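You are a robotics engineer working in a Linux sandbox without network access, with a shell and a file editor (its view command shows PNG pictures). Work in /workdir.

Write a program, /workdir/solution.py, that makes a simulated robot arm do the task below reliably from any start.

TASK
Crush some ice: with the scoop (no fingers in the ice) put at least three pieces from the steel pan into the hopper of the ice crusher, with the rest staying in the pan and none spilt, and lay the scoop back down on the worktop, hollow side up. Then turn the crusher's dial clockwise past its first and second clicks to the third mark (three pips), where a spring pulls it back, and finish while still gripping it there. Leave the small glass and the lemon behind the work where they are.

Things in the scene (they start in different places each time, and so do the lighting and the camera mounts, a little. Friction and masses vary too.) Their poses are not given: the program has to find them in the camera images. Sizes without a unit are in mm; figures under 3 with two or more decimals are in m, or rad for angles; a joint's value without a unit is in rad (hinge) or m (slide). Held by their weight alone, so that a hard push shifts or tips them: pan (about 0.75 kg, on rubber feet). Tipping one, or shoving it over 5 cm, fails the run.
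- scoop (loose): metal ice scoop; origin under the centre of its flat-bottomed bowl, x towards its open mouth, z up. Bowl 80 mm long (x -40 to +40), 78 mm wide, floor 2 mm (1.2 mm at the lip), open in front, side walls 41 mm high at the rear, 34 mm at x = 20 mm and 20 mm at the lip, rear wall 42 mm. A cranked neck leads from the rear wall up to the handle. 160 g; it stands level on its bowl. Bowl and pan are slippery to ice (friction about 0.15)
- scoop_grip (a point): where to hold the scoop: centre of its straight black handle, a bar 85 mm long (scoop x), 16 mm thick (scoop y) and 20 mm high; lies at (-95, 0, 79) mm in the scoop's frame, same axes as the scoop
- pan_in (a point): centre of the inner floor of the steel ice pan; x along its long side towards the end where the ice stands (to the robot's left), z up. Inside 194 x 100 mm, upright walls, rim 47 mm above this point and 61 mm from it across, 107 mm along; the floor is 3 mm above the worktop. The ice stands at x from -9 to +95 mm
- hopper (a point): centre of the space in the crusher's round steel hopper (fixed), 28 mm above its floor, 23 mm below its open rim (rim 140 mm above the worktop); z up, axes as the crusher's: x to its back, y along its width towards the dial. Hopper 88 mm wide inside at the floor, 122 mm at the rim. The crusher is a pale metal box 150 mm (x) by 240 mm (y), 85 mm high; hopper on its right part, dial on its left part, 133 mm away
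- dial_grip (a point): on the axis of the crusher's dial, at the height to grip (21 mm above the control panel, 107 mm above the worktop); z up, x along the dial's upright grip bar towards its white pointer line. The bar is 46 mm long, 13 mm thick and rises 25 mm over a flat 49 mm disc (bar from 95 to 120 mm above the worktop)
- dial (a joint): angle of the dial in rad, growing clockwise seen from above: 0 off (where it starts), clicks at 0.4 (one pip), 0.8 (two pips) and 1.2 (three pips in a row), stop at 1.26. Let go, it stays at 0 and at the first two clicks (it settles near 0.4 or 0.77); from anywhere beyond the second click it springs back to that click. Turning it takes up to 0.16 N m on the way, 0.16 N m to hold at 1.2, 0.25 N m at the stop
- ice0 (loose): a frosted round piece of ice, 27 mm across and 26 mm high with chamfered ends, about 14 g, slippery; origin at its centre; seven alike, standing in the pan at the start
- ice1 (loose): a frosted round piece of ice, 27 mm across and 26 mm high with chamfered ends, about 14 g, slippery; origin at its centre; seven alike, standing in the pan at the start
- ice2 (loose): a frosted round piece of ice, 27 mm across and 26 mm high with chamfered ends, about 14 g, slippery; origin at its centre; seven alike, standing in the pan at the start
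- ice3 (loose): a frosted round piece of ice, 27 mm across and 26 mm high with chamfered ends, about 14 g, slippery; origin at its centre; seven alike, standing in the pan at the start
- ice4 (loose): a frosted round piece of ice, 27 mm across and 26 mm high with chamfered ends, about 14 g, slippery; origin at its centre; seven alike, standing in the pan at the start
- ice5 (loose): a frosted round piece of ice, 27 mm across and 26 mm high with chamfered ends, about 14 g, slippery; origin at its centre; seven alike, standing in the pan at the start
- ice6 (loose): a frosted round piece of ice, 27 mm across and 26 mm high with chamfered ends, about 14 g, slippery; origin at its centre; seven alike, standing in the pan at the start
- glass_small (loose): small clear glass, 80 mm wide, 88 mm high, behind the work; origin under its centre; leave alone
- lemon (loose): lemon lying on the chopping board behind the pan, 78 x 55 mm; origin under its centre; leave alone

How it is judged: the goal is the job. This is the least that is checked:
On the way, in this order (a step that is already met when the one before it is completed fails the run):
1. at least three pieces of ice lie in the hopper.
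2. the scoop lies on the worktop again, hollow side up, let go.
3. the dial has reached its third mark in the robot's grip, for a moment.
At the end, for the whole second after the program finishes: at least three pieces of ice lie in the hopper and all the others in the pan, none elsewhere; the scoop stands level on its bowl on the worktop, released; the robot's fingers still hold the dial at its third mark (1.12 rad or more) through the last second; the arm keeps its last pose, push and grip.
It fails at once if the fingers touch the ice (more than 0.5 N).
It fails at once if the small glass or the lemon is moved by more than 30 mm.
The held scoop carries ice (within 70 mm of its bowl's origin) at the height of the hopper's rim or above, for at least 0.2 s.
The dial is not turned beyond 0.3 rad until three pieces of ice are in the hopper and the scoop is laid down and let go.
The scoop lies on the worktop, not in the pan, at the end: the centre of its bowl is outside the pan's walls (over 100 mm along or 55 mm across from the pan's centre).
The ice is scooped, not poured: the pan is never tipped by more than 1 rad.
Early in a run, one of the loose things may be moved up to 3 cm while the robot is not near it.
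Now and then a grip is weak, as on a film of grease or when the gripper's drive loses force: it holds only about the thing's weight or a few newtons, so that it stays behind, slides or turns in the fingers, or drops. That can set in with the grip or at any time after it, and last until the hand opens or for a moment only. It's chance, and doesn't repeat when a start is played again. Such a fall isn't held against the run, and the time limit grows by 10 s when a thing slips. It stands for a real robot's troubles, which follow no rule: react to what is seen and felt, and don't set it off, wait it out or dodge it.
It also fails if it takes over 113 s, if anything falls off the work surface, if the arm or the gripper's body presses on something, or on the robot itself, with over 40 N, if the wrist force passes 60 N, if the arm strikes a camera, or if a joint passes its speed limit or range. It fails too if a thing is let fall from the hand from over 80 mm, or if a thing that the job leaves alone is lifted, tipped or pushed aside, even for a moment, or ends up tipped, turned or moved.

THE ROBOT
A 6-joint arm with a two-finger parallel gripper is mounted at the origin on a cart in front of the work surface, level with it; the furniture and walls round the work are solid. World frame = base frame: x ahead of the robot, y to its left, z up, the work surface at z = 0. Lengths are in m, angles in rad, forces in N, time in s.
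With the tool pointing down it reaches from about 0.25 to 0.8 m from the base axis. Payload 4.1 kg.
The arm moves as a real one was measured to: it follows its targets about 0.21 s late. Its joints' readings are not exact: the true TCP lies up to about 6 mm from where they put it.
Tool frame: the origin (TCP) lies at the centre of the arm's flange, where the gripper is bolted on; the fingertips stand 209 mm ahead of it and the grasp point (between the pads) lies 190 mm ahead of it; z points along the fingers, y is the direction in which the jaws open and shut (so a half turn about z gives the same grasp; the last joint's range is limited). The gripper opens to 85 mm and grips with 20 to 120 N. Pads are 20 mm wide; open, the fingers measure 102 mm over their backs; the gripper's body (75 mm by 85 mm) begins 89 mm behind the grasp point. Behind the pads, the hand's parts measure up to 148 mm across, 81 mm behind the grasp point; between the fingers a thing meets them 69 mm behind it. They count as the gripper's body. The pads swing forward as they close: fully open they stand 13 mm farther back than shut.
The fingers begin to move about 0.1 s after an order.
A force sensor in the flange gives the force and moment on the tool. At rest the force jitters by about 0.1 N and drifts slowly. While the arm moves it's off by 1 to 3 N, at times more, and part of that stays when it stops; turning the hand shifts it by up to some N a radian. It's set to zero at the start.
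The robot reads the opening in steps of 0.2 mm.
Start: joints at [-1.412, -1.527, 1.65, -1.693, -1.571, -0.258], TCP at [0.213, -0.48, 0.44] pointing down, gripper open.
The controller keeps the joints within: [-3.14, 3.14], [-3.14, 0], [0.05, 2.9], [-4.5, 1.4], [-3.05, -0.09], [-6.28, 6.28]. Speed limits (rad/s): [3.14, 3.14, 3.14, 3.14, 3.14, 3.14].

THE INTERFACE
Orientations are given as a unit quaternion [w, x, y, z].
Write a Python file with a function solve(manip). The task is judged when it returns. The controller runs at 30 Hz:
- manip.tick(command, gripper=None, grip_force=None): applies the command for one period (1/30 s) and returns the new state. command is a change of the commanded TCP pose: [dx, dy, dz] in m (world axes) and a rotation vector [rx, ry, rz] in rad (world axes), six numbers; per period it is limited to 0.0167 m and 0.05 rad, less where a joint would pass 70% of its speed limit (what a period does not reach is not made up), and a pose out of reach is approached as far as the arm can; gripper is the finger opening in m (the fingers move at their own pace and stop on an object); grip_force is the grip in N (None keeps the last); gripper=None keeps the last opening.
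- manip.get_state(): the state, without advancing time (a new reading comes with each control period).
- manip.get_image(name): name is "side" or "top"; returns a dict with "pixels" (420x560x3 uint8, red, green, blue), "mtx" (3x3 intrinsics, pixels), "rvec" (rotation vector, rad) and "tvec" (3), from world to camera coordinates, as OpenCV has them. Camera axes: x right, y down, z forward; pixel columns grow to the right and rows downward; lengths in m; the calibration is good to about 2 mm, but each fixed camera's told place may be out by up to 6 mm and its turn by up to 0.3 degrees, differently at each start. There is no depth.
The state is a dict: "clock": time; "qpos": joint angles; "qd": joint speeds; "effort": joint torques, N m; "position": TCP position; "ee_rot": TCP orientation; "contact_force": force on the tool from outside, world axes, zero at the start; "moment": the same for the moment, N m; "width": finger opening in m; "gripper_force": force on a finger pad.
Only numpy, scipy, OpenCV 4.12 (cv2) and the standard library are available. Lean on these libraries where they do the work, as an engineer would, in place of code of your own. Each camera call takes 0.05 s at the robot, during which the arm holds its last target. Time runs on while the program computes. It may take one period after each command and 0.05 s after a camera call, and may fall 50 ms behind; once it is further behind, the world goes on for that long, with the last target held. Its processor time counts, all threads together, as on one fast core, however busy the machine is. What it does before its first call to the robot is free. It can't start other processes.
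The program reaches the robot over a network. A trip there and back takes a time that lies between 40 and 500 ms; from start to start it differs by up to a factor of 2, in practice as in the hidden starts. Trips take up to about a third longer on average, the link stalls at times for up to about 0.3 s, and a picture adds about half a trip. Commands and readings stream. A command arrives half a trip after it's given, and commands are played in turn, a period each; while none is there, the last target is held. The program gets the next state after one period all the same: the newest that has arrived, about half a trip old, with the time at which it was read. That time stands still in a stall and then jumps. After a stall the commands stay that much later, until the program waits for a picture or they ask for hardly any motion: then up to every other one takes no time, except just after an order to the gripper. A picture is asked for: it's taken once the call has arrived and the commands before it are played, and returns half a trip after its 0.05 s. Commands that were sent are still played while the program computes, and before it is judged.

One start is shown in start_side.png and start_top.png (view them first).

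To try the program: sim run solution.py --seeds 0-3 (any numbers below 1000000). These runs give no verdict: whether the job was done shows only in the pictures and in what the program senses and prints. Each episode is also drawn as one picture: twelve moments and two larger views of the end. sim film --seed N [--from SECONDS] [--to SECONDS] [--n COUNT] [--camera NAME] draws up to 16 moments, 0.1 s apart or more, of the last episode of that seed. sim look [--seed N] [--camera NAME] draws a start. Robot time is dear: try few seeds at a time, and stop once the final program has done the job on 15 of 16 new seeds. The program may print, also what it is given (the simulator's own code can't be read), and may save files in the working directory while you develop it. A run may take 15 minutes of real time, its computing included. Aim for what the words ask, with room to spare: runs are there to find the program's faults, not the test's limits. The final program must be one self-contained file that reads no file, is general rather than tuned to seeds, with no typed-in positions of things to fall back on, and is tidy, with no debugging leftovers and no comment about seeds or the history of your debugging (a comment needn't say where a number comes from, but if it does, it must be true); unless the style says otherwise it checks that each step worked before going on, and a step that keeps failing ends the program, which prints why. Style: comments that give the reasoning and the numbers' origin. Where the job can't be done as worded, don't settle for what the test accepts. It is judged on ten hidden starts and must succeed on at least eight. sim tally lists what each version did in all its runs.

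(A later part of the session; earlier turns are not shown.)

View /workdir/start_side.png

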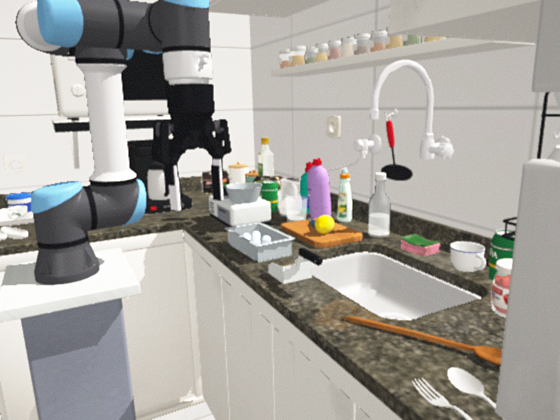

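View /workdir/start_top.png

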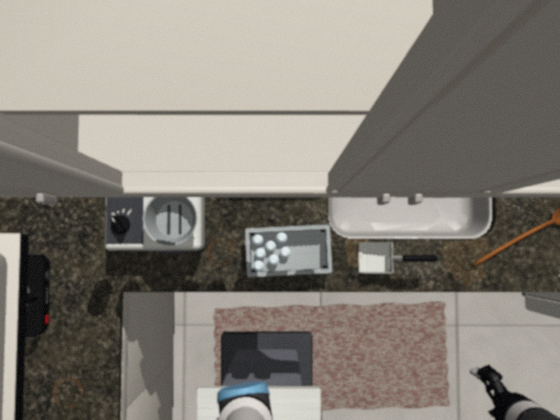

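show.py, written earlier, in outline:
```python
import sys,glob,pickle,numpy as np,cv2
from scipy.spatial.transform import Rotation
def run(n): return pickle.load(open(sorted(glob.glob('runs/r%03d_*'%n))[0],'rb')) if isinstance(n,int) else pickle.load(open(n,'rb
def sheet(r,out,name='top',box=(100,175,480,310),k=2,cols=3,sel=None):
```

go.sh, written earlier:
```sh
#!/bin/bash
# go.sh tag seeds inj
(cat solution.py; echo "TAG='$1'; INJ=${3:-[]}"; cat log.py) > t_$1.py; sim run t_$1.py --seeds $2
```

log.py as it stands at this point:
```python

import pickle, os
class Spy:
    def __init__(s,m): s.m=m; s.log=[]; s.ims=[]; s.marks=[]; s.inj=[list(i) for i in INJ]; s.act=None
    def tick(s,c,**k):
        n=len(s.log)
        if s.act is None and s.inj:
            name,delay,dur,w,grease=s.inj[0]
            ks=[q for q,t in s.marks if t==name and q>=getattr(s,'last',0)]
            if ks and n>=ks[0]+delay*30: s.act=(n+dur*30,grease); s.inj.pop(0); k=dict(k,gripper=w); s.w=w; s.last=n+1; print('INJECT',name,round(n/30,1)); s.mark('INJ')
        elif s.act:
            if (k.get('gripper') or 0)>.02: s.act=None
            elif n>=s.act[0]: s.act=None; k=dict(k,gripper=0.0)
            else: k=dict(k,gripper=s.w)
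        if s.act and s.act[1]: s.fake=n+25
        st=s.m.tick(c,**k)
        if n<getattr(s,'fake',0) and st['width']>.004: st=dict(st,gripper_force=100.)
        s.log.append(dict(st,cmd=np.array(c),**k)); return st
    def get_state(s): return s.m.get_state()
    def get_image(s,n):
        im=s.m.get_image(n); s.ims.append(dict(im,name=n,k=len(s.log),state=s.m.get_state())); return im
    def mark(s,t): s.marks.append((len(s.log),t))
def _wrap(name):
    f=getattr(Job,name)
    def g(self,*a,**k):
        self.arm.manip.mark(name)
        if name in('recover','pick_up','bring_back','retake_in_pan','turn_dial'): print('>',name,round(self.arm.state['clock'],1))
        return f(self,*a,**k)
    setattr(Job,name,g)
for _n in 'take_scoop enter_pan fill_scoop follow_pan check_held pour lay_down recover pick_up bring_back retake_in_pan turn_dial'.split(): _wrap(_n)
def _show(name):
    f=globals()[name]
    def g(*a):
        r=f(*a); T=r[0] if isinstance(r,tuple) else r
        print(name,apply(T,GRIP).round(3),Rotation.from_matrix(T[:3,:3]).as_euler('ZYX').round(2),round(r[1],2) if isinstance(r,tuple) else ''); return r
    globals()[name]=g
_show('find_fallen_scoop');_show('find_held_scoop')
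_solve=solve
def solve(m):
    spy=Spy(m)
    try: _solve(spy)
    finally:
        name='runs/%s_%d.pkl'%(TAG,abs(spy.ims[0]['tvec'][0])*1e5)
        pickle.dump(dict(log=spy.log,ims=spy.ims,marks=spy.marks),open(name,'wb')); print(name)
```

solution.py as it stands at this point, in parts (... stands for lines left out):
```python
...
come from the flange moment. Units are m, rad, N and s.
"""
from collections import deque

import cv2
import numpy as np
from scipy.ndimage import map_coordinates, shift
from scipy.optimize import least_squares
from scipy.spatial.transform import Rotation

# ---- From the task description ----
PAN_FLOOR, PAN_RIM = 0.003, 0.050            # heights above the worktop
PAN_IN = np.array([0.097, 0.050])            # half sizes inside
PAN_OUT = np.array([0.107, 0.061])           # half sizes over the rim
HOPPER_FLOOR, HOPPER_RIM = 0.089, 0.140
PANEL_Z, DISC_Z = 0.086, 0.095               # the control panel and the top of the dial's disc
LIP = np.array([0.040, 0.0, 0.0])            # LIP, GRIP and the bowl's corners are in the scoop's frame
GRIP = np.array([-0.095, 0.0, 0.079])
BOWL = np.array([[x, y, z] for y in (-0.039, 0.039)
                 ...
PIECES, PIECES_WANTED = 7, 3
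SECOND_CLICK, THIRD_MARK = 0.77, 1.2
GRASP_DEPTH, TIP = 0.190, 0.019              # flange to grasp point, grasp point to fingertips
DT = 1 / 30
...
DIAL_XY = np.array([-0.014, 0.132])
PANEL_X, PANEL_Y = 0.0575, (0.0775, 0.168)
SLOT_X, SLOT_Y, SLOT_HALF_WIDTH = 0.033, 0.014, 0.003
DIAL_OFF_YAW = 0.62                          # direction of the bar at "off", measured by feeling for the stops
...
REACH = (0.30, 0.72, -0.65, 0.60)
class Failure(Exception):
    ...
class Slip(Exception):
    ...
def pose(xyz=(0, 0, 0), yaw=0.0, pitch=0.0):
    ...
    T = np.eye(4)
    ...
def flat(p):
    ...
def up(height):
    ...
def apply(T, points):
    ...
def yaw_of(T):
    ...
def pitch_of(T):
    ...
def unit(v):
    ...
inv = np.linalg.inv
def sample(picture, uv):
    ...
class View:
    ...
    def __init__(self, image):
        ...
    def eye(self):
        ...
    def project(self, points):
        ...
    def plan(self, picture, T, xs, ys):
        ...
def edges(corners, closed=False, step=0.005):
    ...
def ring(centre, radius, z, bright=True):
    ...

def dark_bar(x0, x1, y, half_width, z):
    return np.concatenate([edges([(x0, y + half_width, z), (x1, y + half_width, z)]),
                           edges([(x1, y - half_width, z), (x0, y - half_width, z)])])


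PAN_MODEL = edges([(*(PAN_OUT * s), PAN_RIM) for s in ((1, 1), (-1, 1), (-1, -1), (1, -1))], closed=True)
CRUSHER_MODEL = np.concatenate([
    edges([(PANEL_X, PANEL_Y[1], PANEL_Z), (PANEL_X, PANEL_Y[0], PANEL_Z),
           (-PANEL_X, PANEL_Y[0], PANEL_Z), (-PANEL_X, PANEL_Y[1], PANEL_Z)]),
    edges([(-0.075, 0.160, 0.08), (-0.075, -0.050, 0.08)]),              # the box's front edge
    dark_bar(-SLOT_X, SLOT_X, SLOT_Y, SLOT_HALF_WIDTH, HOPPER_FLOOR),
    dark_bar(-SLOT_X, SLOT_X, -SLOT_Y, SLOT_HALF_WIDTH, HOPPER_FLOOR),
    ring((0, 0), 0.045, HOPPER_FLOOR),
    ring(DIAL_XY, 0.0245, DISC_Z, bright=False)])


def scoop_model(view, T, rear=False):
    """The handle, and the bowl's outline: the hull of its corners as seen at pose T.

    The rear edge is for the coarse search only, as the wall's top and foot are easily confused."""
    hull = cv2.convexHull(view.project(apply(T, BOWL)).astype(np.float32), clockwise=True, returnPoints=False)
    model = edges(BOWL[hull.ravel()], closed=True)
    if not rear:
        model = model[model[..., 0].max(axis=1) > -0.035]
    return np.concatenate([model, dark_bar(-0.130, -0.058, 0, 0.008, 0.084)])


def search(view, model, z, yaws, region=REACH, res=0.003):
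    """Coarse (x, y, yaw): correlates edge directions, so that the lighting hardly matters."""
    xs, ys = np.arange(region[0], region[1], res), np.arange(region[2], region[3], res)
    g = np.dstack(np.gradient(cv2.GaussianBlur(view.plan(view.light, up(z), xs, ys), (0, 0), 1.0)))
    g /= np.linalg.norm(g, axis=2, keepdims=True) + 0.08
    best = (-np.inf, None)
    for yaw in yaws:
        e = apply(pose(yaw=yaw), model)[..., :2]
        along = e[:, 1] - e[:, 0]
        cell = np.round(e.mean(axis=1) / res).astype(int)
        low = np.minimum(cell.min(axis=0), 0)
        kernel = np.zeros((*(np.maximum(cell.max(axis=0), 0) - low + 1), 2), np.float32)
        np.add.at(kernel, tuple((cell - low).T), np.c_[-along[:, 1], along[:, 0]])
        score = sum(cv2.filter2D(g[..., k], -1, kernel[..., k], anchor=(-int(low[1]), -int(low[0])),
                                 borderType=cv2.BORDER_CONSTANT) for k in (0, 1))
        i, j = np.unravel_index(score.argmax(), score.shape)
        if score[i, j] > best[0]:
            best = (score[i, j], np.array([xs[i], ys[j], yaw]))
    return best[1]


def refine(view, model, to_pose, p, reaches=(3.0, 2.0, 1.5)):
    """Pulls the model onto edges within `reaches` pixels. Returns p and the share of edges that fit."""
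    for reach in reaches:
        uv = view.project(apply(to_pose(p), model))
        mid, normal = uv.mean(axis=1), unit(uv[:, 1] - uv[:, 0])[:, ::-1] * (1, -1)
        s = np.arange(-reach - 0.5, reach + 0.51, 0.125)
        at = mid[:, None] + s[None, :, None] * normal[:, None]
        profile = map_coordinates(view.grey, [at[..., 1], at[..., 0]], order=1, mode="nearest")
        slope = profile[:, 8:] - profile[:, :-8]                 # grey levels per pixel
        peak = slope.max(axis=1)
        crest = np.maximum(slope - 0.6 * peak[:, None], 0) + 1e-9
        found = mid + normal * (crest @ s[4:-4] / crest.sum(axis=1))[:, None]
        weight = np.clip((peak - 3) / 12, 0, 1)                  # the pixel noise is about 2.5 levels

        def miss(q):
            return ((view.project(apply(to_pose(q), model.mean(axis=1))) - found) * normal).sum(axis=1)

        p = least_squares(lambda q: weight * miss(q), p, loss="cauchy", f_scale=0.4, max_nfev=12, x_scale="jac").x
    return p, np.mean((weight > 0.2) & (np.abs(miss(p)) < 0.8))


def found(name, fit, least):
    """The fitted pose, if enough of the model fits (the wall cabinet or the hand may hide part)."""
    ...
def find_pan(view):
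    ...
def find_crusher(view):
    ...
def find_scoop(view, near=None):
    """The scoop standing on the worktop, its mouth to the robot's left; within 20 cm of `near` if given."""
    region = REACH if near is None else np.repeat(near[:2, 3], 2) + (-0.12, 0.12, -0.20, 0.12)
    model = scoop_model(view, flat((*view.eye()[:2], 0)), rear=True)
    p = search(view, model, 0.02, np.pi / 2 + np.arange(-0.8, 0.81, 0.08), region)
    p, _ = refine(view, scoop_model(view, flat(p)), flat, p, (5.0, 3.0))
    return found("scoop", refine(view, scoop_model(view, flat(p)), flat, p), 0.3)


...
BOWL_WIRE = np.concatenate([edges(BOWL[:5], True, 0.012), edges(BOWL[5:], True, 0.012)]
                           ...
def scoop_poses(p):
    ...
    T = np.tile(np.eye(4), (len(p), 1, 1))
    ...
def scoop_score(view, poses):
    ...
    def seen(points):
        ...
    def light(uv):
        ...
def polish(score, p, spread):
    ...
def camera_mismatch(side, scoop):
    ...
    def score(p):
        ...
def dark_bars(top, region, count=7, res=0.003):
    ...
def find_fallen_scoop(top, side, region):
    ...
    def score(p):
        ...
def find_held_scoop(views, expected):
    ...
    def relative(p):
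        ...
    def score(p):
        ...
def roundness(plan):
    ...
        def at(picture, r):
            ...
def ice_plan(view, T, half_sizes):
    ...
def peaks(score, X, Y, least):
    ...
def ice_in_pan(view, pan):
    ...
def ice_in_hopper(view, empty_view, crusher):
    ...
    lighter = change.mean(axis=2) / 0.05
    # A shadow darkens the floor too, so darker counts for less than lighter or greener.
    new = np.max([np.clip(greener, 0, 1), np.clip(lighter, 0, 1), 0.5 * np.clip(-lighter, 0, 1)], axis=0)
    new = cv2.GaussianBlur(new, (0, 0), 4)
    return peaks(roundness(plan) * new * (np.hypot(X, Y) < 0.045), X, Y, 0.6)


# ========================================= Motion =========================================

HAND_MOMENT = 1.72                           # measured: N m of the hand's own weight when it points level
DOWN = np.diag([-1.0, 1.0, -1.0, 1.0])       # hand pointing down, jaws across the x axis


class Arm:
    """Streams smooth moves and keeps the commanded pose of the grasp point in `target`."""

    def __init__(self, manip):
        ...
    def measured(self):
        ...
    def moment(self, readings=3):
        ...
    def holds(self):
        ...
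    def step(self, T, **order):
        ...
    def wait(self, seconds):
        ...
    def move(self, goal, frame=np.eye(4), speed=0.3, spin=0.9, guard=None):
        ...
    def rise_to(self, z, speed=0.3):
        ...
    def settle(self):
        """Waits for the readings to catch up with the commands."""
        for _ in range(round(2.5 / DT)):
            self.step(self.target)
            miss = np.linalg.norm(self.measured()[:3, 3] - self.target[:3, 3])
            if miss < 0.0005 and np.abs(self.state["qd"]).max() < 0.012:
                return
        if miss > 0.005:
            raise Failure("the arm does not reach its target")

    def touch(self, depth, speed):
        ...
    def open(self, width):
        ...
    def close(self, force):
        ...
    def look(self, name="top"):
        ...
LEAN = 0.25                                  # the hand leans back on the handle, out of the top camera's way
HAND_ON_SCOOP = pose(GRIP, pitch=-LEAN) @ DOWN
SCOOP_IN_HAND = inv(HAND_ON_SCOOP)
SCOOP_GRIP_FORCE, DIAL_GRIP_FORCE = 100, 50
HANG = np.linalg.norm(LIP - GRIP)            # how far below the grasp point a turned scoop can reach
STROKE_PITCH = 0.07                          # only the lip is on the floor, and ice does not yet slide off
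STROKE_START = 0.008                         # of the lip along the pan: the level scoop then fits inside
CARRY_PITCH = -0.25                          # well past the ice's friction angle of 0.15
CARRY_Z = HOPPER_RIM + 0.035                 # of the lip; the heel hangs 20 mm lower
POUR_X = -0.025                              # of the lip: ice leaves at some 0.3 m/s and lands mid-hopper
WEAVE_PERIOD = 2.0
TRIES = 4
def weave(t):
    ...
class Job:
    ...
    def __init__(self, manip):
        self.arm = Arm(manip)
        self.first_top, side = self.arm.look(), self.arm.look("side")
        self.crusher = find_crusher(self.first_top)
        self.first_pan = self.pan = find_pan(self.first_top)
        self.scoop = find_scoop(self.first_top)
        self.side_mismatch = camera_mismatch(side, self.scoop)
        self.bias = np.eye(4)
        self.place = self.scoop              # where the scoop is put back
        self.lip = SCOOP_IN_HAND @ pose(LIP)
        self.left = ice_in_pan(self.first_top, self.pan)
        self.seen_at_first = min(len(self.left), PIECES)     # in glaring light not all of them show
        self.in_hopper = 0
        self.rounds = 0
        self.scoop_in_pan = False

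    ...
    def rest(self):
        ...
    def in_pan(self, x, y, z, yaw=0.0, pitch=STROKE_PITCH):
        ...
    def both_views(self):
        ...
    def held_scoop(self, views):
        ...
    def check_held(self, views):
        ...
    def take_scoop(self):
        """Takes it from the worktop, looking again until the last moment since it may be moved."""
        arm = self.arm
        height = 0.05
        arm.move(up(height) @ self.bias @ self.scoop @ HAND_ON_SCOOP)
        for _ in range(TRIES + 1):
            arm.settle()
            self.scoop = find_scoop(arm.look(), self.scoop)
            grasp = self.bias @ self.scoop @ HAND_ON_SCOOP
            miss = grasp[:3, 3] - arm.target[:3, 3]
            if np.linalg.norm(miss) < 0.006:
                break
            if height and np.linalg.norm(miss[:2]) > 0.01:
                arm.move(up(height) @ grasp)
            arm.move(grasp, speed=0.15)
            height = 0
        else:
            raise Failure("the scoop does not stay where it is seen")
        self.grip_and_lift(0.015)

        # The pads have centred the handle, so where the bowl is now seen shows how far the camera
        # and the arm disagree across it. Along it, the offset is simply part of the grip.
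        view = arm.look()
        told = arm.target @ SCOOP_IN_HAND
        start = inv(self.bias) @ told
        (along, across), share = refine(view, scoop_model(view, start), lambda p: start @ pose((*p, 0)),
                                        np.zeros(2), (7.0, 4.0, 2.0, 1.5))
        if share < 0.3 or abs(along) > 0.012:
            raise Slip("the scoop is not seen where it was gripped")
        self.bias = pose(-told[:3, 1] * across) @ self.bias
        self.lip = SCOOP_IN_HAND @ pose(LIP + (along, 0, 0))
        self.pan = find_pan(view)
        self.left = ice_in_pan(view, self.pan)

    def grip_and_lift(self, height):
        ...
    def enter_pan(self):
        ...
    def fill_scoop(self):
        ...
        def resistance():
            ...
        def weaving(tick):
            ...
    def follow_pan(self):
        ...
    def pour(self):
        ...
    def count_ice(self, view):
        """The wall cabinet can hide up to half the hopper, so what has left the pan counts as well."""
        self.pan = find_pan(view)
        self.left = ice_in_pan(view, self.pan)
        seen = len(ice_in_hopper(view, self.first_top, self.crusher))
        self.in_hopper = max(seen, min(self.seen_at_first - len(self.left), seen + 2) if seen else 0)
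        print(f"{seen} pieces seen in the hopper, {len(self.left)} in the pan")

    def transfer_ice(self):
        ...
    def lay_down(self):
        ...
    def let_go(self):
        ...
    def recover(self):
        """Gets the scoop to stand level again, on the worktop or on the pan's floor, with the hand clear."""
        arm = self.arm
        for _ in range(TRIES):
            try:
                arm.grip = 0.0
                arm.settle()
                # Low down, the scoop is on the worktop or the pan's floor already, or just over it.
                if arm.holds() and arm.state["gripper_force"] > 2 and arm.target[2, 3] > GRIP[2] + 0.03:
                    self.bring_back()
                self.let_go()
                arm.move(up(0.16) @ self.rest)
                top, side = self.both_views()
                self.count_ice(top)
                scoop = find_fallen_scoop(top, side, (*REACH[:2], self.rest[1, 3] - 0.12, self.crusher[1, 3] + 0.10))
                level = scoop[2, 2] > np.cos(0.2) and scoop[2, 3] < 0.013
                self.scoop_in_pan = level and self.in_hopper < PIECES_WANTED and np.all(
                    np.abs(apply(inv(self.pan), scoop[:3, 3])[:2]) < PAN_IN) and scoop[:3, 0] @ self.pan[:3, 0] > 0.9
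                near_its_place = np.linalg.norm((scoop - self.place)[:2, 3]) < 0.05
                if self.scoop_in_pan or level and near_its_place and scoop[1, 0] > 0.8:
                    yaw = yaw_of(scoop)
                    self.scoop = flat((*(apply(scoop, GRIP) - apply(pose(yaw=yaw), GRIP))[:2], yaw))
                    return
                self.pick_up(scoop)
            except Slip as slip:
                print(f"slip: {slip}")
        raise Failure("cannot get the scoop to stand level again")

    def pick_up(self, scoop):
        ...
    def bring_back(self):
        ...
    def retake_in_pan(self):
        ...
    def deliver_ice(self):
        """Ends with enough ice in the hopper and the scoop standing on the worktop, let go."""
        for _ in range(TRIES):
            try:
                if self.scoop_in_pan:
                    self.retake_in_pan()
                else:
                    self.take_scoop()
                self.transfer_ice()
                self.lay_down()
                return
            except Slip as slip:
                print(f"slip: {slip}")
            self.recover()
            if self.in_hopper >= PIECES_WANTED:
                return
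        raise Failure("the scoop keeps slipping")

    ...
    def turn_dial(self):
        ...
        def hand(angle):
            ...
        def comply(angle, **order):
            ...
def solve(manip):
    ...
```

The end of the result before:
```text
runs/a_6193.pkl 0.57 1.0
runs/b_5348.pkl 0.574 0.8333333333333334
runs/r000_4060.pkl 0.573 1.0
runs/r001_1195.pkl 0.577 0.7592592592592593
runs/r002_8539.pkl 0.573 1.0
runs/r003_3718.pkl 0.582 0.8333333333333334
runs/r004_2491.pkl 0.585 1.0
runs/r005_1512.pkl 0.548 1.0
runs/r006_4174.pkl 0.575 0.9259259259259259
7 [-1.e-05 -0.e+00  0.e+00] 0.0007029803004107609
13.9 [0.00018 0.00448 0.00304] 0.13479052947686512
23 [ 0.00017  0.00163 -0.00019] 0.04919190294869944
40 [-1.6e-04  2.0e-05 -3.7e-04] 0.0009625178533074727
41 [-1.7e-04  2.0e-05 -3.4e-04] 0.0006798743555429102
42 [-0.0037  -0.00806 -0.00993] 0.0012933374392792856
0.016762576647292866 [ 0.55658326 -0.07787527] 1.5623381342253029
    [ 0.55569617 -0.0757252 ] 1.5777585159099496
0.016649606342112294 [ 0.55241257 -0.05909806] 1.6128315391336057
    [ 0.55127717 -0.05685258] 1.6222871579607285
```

```bash
cd /workdir; python3 - <<'E'
s=open('solution.py').read()
s=s.replace("if miss < 0.0005 and","if miss < 0.001 and")
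s=s.replace('''        self.in_hopper = 0
''','''        self.room_unseen = hidden_places(self.first_top, self.crusher)
        self.in_hopper = 0
''',1)
s=s.replace('''"""The wall cabinet can hide up to half the hopper, so what has left the pan counts as well."""''','''"""Where part of the hopper is hidden, pieces that have left the pan are taken to be in that part."""''')
s=s.replace("seen + 2) if seen else 0)","seen + self.room_unseen) if seen else 0)")
s=s.replace('''

# ========================================= Motion''','''

def hidden_places(view, crusher):
    """How many of the some ten places for ice on the hopper's floor the wall cabinet hides."""
    _, share = refine(view, HOPPER_MODEL, lambda p: crusher @ pose((*p, 0)), np.zeros(2), (1.5,))
    return round(10 * (1 - share))


# ========================================= Motion''')
s=s.replace("    ring((0, 0), 0.045, HOPPER_FLOOR),\n","    HOPPER_MODEL,\n").replace("CRUSHER_MODEL = np","HOPPER_MODEL = ring((0, 0), 0.045, HOPPER_FLOOR)\nCRUSHER_MODEL = np")
open('solution.py','w').write(s)
s=open('log.py').read()
s=s.replace("_solve=solve","""if TAG.startswith('x'):
    _w=weave
    def weave(t): return (0,-.003,0) if t<4 else _w(t)
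_fp=Job.follow_pan
def _fp2(self):
    r=_fp(self);print('pan pushed',round(r,4),round(self.arm.state['clock'],1));return r
Job.follow_pan=_fp2
_solve=solve""")
open('log.py','w').write(s)
E
./go.sh xa 6 "[('turn_dial',10,99,.0145,0)]"; ./go.sh b 7 "[('enter_pan',2.2,0.4,.0162,0)]"
```

```text
seed 6: ran (11.62 s, 0.89 s of it while the program computed)
  peaks (forces smoothed over 0.04 s; joint_speed as a share of its limit): {'wrist_N': 0.72, 'joint_speed': 0.26}
  printed:
    stopped: the scoop does not stay where it is seen
    runs/xa_6193.pkl
seed 6 drawn, picture: /workdir/pics/film_16_6.png
1 run
seed 7: ran (67.53 s, 2.27 s of it while the program computed)
  peaks (forces smoothed over 0.04 s; joint_speed as a share of its limit): {'wrist_N': 8.36, 'joint_speed': 0.31}
  printed:
    INJECT enter_pan 8.7
    slip: the grip has lost its force
    > recover 12.4
    0 pieces seen in the hopper, 10 in the pan
    find_fallen_scoop [ 0.529 -0.21   0.084] [1.66 0.07 0.07] 
    > retake_in_pan 16.7
    pan pushed 0.0069 32.2
    find_held_scoop [-0.095  0.     0.08 ] [0.   0.06 0.  ] 0.0
    4 pieces seen in the hopper, 3 in the pan
    find_held_scoop [-0.098  0.     0.08 ] [0.   0.01 0.  ] 0.0
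    > turn_dial 52.1
    holding the dial at its third mark against 0.19 N m
    runs/b_5348.pkl
seed 7 drawn, picture: /workdir/pics/film_17_7.png
1 run
```

```bash
cd /workdir; cat > ts.py <<'E'
from show import *; from solution import *
def draw(v,items,box,k):
    a=cv2.resize(v.rgb[box[1]:box[3],box[0]:box[2],::-1].astype(np.uint8),None,fx=k,fy=k,interpolation=cv2.INTER_CUBIC)
    for m,T in items:
        for u in v.project(apply(T,m.mean(1))):
            cv2.circle(a,tuple(np.round((u-box[:2]+.5)*k-.5).astype(int).tolist()),1,(0,0,255),-1)
    return a
if __name__=='__main__':
    o=[]
    r=run('runs/xa_6193.pkl');T=None
    for im in r['ims']:
        if im['name']!='top':continue
        v=View(im);T=find_scoop(v,T);print(T[:2,3],yaw_of(T));o.append(draw(v,[(scoop_model(v,T),T)],(355,210,455,280),6))
    cv2.imwrite('/tmp/a.png',np.vstack([np.hstack(o[:3]),np.hstack(o[3:6])]))
    plot(run('runs/b_5348.pkl'),'/tmp/b.png',18,70)
E
python3 ts.py
```

View /tmp/a.png

View /tmp/b.png

```text
[ 0.50214268 -0.32450037] 1.5000004460365777
[ 0.50204168 -0.32443884] 1.501438659805258
[ 0.52640633 -0.32637473] 1.5800755056104894
[ 0.5205561  -0.32646499] 1.5435261984664674
[ 0.52568889 -0.32677751] 1.5896843860643544
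[ 0.52541287 -0.32665889] 1.510372353662024
```

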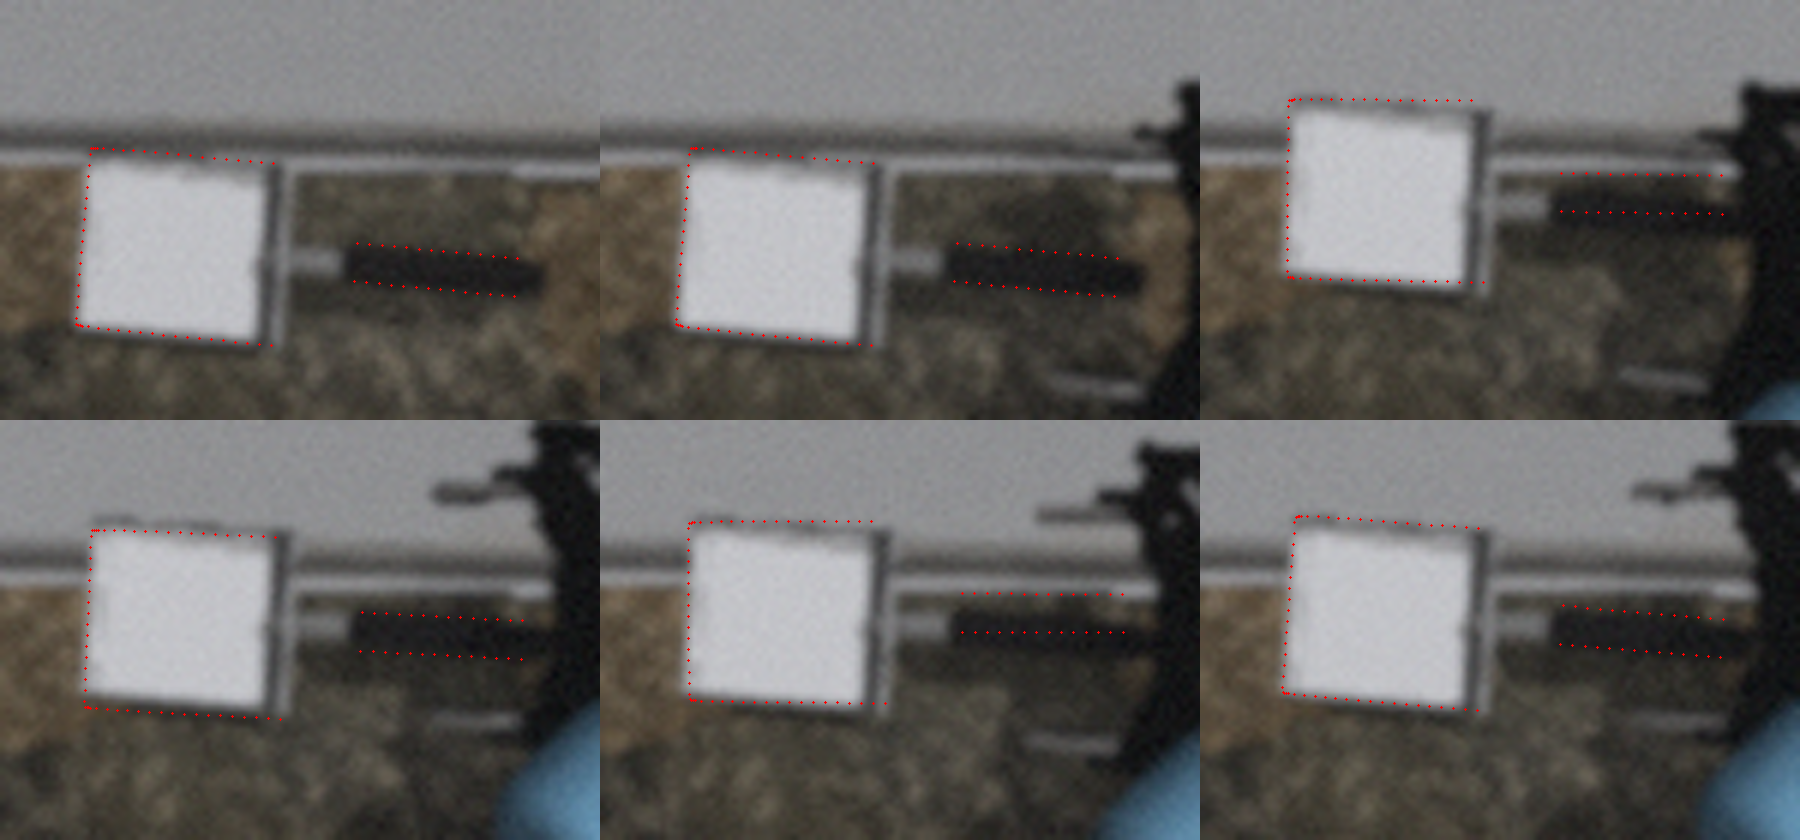

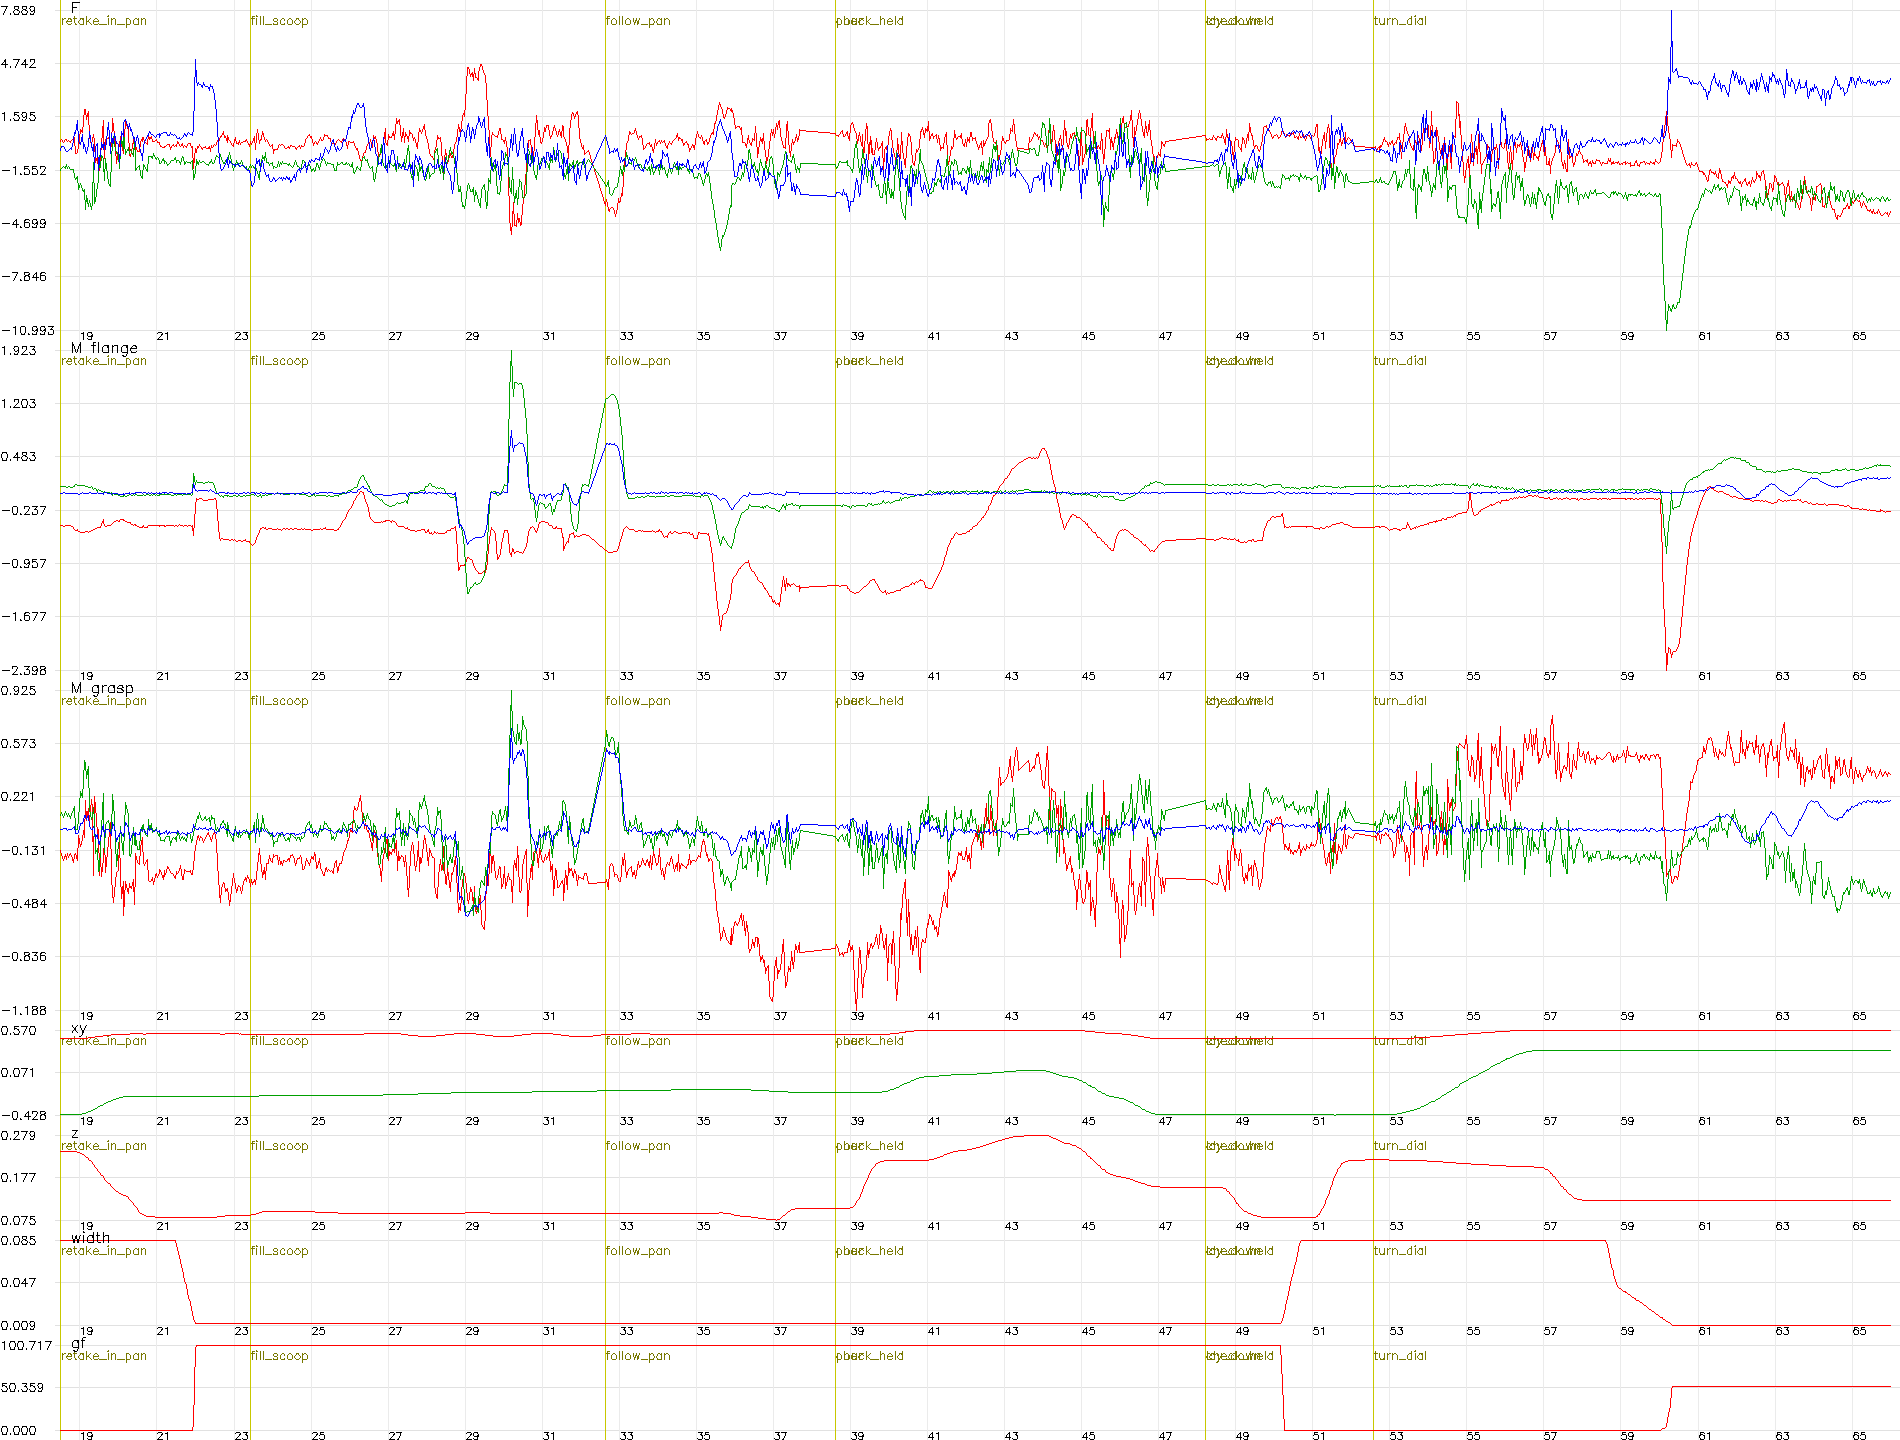

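```bash
cd /workdir; python3 - <<'E'
s=open('solution.py').read()
a=s.index("\n\ndef scoop_model");b=s.index("def search(")
s=s[:a]+'''# With the light, a side of the bowl shows as the floor's edge or the wall's top: the model lies in between.
# The rear wall and the handle are less sharp, and serve only to tell the scoop from other pale things.
BOWL_MODEL = edges([(-0.032, -0.038, 0.015), (0.040, -0.038, 0.002), (0.040, 0.038, 0.002), (-0.032, 0.038, 0.015)])
SCOOP_MODEL = np.concatenate([BOWL_MODEL, edges([(-0.040, 0.038, 0.015), (-0.040, -0.038, 0.015)]),
                              dark_bar(-0.130, -0.058, 0, 0.008, 0.084)])


'''+s[b:]
s=s.replace('''    model = scoop_model(view, flat((*view.eye()[:2], 0)), rear=True)
    p = search(view, model, 0.02, np.pi / 2 + np.arange(-0.8, 0.81, 0.08), region)
    p, _ = refine(view, scoop_model(view, flat(p)), flat, p, (5.0, 3.0))
    return found("scoop", refine(view, scoop_model(view, flat(p)), flat, p), 0.3)
''','''    p = search(view, SCOOP_MODEL, 0.01, np.pi / 2 + np.arange(-0.8, 0.81, 0.08), region)
    return found("scoop", refine(view, BOWL_MODEL, flat, p, (5.0, 3.0, 2.5, 2.0), slack=1.0), 0.5)
''')
s=s.replace("reaches=(3.0, 2.0, 1.5)):","reaches=(3.0, 2.0, 1.5), slack=0.4):").replace("f_scale=0.4","f_scale=slack").replace("np.abs(miss(p)) < 0.8","np.abs(miss(p)) < 2 * slack")
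s=s.replace('''    """Pulls the model onto edges within `reaches` pixels. Returns p and the share of edges that fit."""''','''    """Pulls the model onto edges within `reaches` pixels; misses well over `slack` pixels count as outliers.

    Returns the parameters p of its pose and the share of its edges that fit."""''')
s=s.replace('''refine(view, scoop_model(view, start), lambda p: start @ pose((*p, 0)),
                                        np.zeros(2), (7.0, 4.0, 2.0, 1.5))
        if share < 0.3''','''refine(view, BOWL_MODEL, lambda p: start @ pose((*p, 0)),
                                        np.zeros(2), (7.0, 4.0, 2.5, 2.0), slack=1.0)
        if share < 0.5''')
s=s.replace('''        for _ in range(TRIES + 1):
            arm.settle()''','''        for _ in range(TRIES):
            arm.settle()''').replace('''            if np.linalg.norm(miss) < 0.006:''','''            if np.linalg.norm(miss) < 0.008:''')
open('solution.py','w').write(s)
E
cat > ts2.py <<'E'
from ts import *; import glob
o=[]
for f in sorted(glob.glob('runs/*')):
    r=run(f);T=None;out=[]
    for im in r['ims']:
        if im['name']!='top':continue
        v=View(im);s=im['state']
        if s['width']<.02:
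            H=np.eye(4);H[:3,:3]=Rotation.from_quat(s['ee_rot'],scalar_first=True).as_matrix();H[:3,3]=s['position'];st=H@up(.19)@SCOOP_IN_HAND
            p,q=refine(v,BOWL_MODEL,lambda p:st@pose((*p,0)),np.zeros(2),(7,4,2.5,2),slack=1.);out.append(('held',(p*1000).round(1).tolist(),round(float(q),2)));T=st@pose((*p,0));break
        T=find_scoop(v,T);q=refine(v,BOWL_MODEL,flat,np.r_[T[:2,3],yaw_of(T)],(2,),slack=1.)[1];out.append(((T[:2,3]*1000).round(1).tolist(),round(float(yaw_of(T)),3),round(float(q),2)))
    print(f,*out);o.append(draw(v,[(BOWL_MODEL,T)],(355,210,435,285),5))
o=o[:10];cv2.imwrite('/tmp/a.png',np.vstack([np.hstack(o[:5]),np.hstack(o[5:10])]))
E
python3 ts2.py
```

View /tmp/a.png

```text
runs/a_6193.pkl ([500.0, -323.9], 1.508, 1.0) ([500.0, -323.9], 1.507, 1.0) ([522.5, -326.2], 1.509, 1.0) ([522.5, -326.2], 1.507, 1.0) ('held', [0.5, 0.2], 1.0)
runs/b_5348.pkl ([488.1, -333.9], 1.421, 1.0) ([488.0, -333.8], 1.418, 1.0) ([473.9, -341.4], 1.421, 1.0) ([474.0, -341.4], 1.421, 1.0) ('held', [0.0, 0.0], 1.0)
runs/r000_4060.pkl ([490.1, -288.6], 1.505, 1.0) ([490.1, -288.6], 1.504, 1.0) ([492.9, -305.7], 1.514, 1.0) ('held', [-16.0, -4.9], 1.0)
runs/r001_1195.pkl ([471.5, -299.6], 1.39, 1.0) ([471.5, -299.5], 1.392, 1.0) ([493.9, -309.5], 1.384, 0.98) ('held', [0.9, 3.5], 1.0)
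runs/r002_8539.pkl ([490.1, -288.6], 1.505, 1.0) ([490.1, -288.6], 1.504, 1.0) ([492.8, -305.7], 1.513, 1.0) ('held', [1.2, -3.2], 1.0)
runs/r003_3718.pkl ([470.4, -311.2], 1.392, 1.0) ([470.4, -311.2], 1.393, 1.0) ([487.8, -320.1], 1.382, 1.0) ([487.8, -320.1], 1.383, 1.0) ('held', [1.1, 3.4], 1.0)
runs/r004_2491.pkl ([495.1, -316.8], 1.68, 1.0) ([494.2, -317.0], 1.683, 1.0) ([493.9, -316.7], 1.678, 1.0) ('held', [1.1, -0.8], 1.0)
runs/r005_1512.pkl ([483.4, -302.9], 1.462, 1.0) ([504.2, -311.2], 1.454, 1.0) ([504.3, -311.2], 1.456, 1.0) ('held', [1.0, -3.0], 1.0)
runs/r006_4174.pkl ([504.5, -310.5], 1.374, 1.0) ([519.1, -300.4], 1.362, 1.0) ([519.2, -300.4], 1.362, 1.0) ('held', [1.1, -4.3], 1.0)
runs/xa_6193.pkl ([500.0, -323.9], 1.508, 1.0) ([500.0, -323.9], 1.506, 1.0) ([522.4, -326.2], 1.504, 1.0) ([522.5, -326.2], 1.502, 1.0) ([522.4, -326.3], 1.504, 1.0) ([522.4, -326.1], 1.507, 1.0)
```

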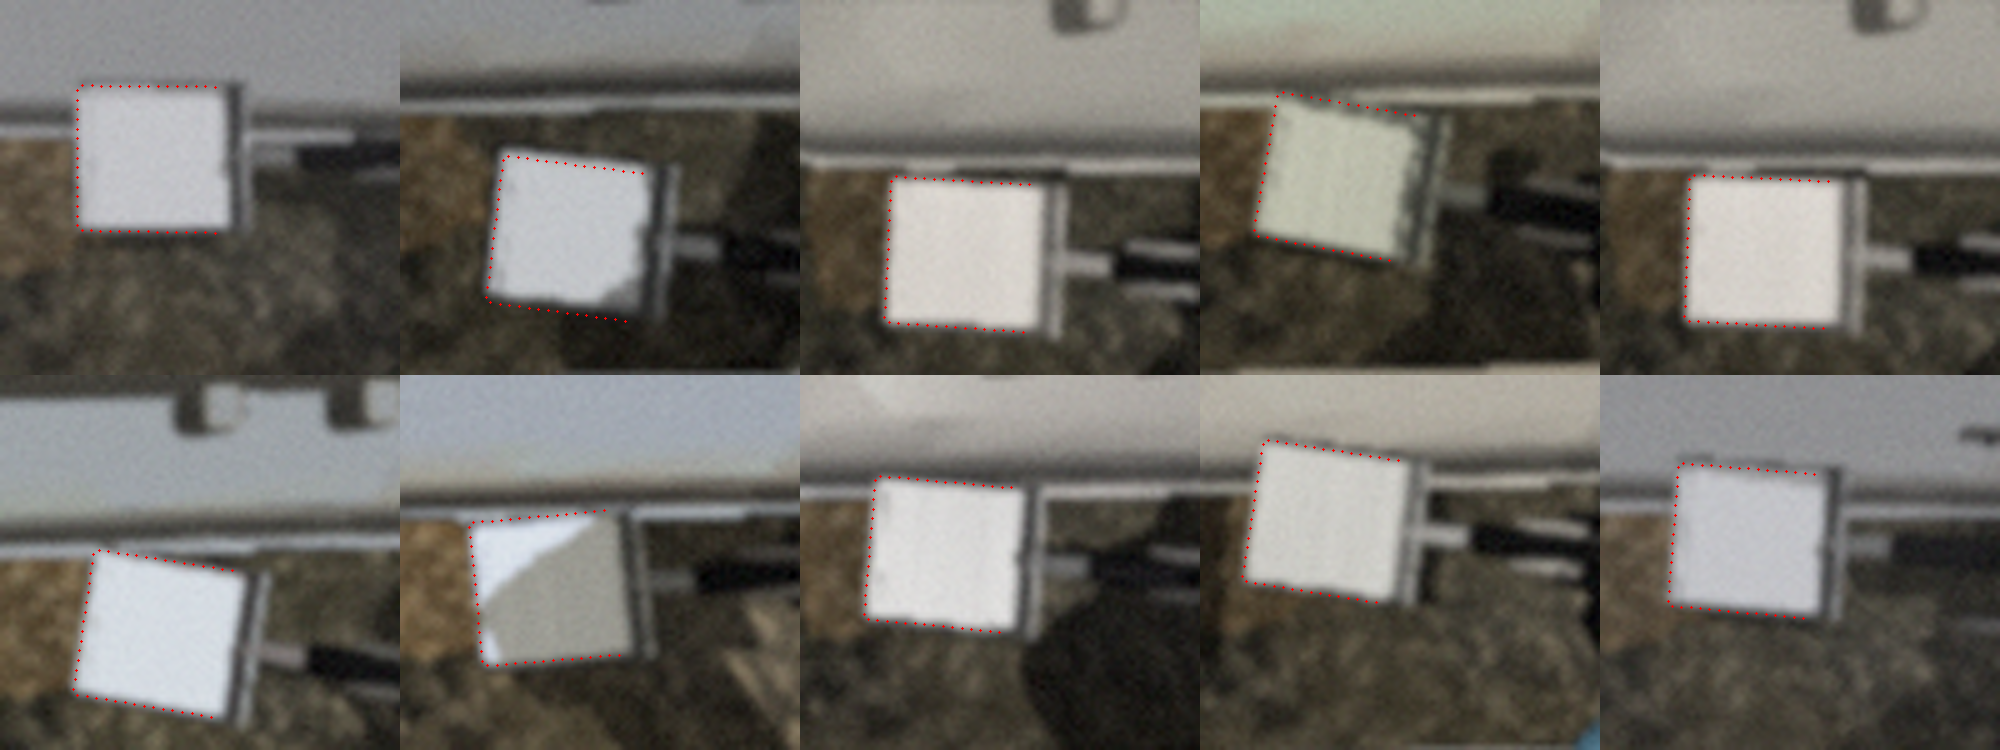

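```bash
cd /workdir; sed -i 's/np.abs(miss(p)) < 2 \* slack/np.abs(miss(p)) < max(slack, 0.8)/' solution.py; python3 - <<'E'
from ts import *
r=run('runs/b_5348.pkl')
im=[i for i in r['ims'] if i['state']['width']<.02][0];v=View(im);s=im['state']
H=np.eye(4);H[:3,:3]=Rotation.from_quat(s['ee_rot'],scalar_first=True).as_matrix();H[:3,3]=s['position'];st=H@up(.19)@SCOOP_IN_HAND
for p0 in ([0,0],[.002,.002],[-.003,-.004]):
  for re in ((7,),(7,4),(7,4,2.5,2)): print(p0,re,refine(v,BOWL_MODEL,lambda p:st@pose((*p,0)),np.array(p0,float),re,slack=1.))
E
```

```text
[0, 0] (7,) (array([0., 0.]), np.float64(0.3333333333333333))
[0, 0] (7, 4) (array([0., 0.]), np.float64(0.3333333333333333))
[0, 0] (7, 4, 2.5, 2) (array([0., 0.]), np.float64(0.3333333333333333))
[0.002, 0.002] (7,) (array([0.002, 0.002]), np.float64(0.3111111111111111))
[0.002, 0.002] (7, 4) (array([0.002, 0.002]), np.float64(0.3111111111111111))
[0.002, 0.002] (7, 4, 2.5, 2) (array([0.002, 0.002]), np.float64(0.3111111111111111))
[-0.003, -0.004] (7,) (array([ 0.00089007, -0.0044452 ]), np.float64(0.9333333333333333))
[-0.003, -0.004] (7, 4) (array([ 0.00088454, -0.00443092]), np.float64(0.9777777777777777))
[-0.003, -0.004] (7, 4, 2.5, 2) (array([ 0.00088513, -0.00440919]), np.float64(1.0))
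```

```bash
cd /workdir; python3 - <<'E'
s=open('solution.py').read()
a=s.index("        p = least_squares(");b=s.index("    return p, np.mean((weight")
s=s[:a]+'''        # Reweighted least squares (Cauchy); over a few pixels the misses are linear in p.
        J, r, change = approx_fprime(p, miss, 1e-5), miss(p), np.zeros(len(p))
        for _ in range(15):
            w = weight / np.hypot(1, (r + J @ change) / slack)
            change = np.linalg.lstsq(J * w[:, None], -r * w)[0]
        p = p + change
'''+s[b:]
s=s.replace("import least_squares","import approx_fprime")
open('solution.py','w').write(s)
E
python3 ts2.py; python3 - <<'E'
from show import *; from solution import *; import glob
for f in sorted(glob.glob('runs/*')):
    v=View(run(f)['ims'][0]);c=find_crusher(v);p=find_pan(v);print(c[:2,3].round(4),round(yaw_of(c),3),p[:2,3].round(4),round(yaw_of(p),3),hidden_places(v,c))
E
./go.sh xa 6 "[('turn_dial',10,99,.0145,0)]"
```

```text
runs/a_6193.pkl ([500.0, -323.9], 1.509, 0.91) ([500.0, -323.8], 1.507, 0.93) ([522.5, -326.1], 1.51, 0.93) ([522.5, -326.2], 1.508, 0.96) ('held', [0.6, 0.2], 0.82)
runs/b_5348.pkl ([488.1, -333.9], 1.421, 1.0) ([488.0, -333.8], 1.418, 1.0) ([473.9, -341.4], 1.421, 1.0) ([474.0, -341.4], 1.421, 1.0) ('held', [0.9, -4.4], 1.0)
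runs/r000_4060.pkl ([490.1, -288.6], 1.505, 1.0) ([490.1, -288.6], 1.504, 1.0) ([492.9, -305.7], 1.514, 1.0) ('held', [-16.0, -4.9], 1.0)
runs/r001_1195.pkl ([471.5, -299.6], 1.389, 0.82) ([471.5, -299.5], 1.392, 0.84) ([493.9, -309.5], 1.384, 0.67) ('held', [0.9, 3.5], 0.71)
runs/r002_8539.pkl ([490.1, -288.6], 1.505, 1.0) ([490.1, -288.6], 1.504, 1.0) ([492.8, -305.7], 1.513, 1.0) ('held', [1.2, -3.2], 1.0)
runs/r003_3718.pkl ([470.4, -311.2], 1.392, 1.0) ([470.4, -311.2], 1.393, 1.0) ([487.8, -320.1], 1.382, 1.0) ([487.8, -320.1], 1.383, 1.0) ('held', [1.1, 3.4], 1.0)
runs/r004_2491.pkl ([495.1, -316.8], 1.681, 0.89) ([494.2, -317.0], 1.683, 0.87) ([493.9, -316.7], 1.678, 0.93) ('held', [1.1, -0.8], 0.96)
runs/r005_1512.pkl ([483.4, -302.9], 1.462, 1.0) ([504.2, -311.2], 1.454, 1.0) ([504.3, -311.2], 1.456, 1.0) ('held', [1.0, -3.0], 1.0)
runs/r006_4174.pkl ([504.5, -310.5], 1.374, 1.0) ([519.1, -300.4], 1.362, 0.98) ([519.2, -300.4], 1.362, 0.98) ('held', [1.1, -4.3], 0.96)
runs/xa_6193.pkl ([500.0, -323.9], 1.509, 0.91) ([500.0, -323.9], 1.506, 0.93) ([522.4, -326.2], 1.506, 0.91) ([522.5, -326.2], 1.503, 0.96) ([522.4, -326.3], 1.506, 0.87) ([522.5, -326.1], 1.508, 0.89)
[0.5704 0.1635] -0.055 [ 0.5598 -0.0958] 1.526 0
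[0.5741 0.1991] -0.112 [ 0.5098 -0.0814] 1.663 2
[0.5729 0.1631] -0.202 [ 0.5494 -0.0779] 1.63 0
[0.5773 0.2099] 0.175 [ 0.5045 -0.0964] 1.545 2
[0.5729 0.1631] -0.202 [ 0.5494 -0.0779] 1.63 0
[0.5825 0.1627] -0.075 [ 0.552  -0.1008] 1.694 2
[0.5848 0.193 ] -0.095 [ 0.4882 -0.1049] 1.44 0
[0.5476 0.1546] 0.031 [ 0.4919 -0.1086] 1.476 0
[0.5747 0.206 ] 0.099 [ 0.5202 -0.1134] 1.479 1
[0.5704 0.1635] -0.055 [ 0.5598 -0.0958] 1.526 0
seed 6: ran (62.15 s, 1.04 s of it while the program computed)
  peaks (forces smoothed over 0.04 s; joint_speed as a share of its limit): {'wrist_N': 15.23, 'joint_speed': 0.32}
  printed:
    pan pushed 0.0002 20.7
    find_held_scoop [-0.091  0.     0.08 ] [0.   0.06 0.  ] 0.0
    3 pieces seen in the hopper, 3 in the pan
    find_held_scoop [-0.094  0.     0.074] [0.   0.02 0.  ] 0.0
    > turn_dial 39.7
    INJECT turn_dial 44.3
    slip: the grip has lost its force
    holding the dial at its third mark against 0.11 N m
    runs/xa_6193.pkl
seed 6 drawn, picture: /workdir/pics/film_18_6.png
1 run
```

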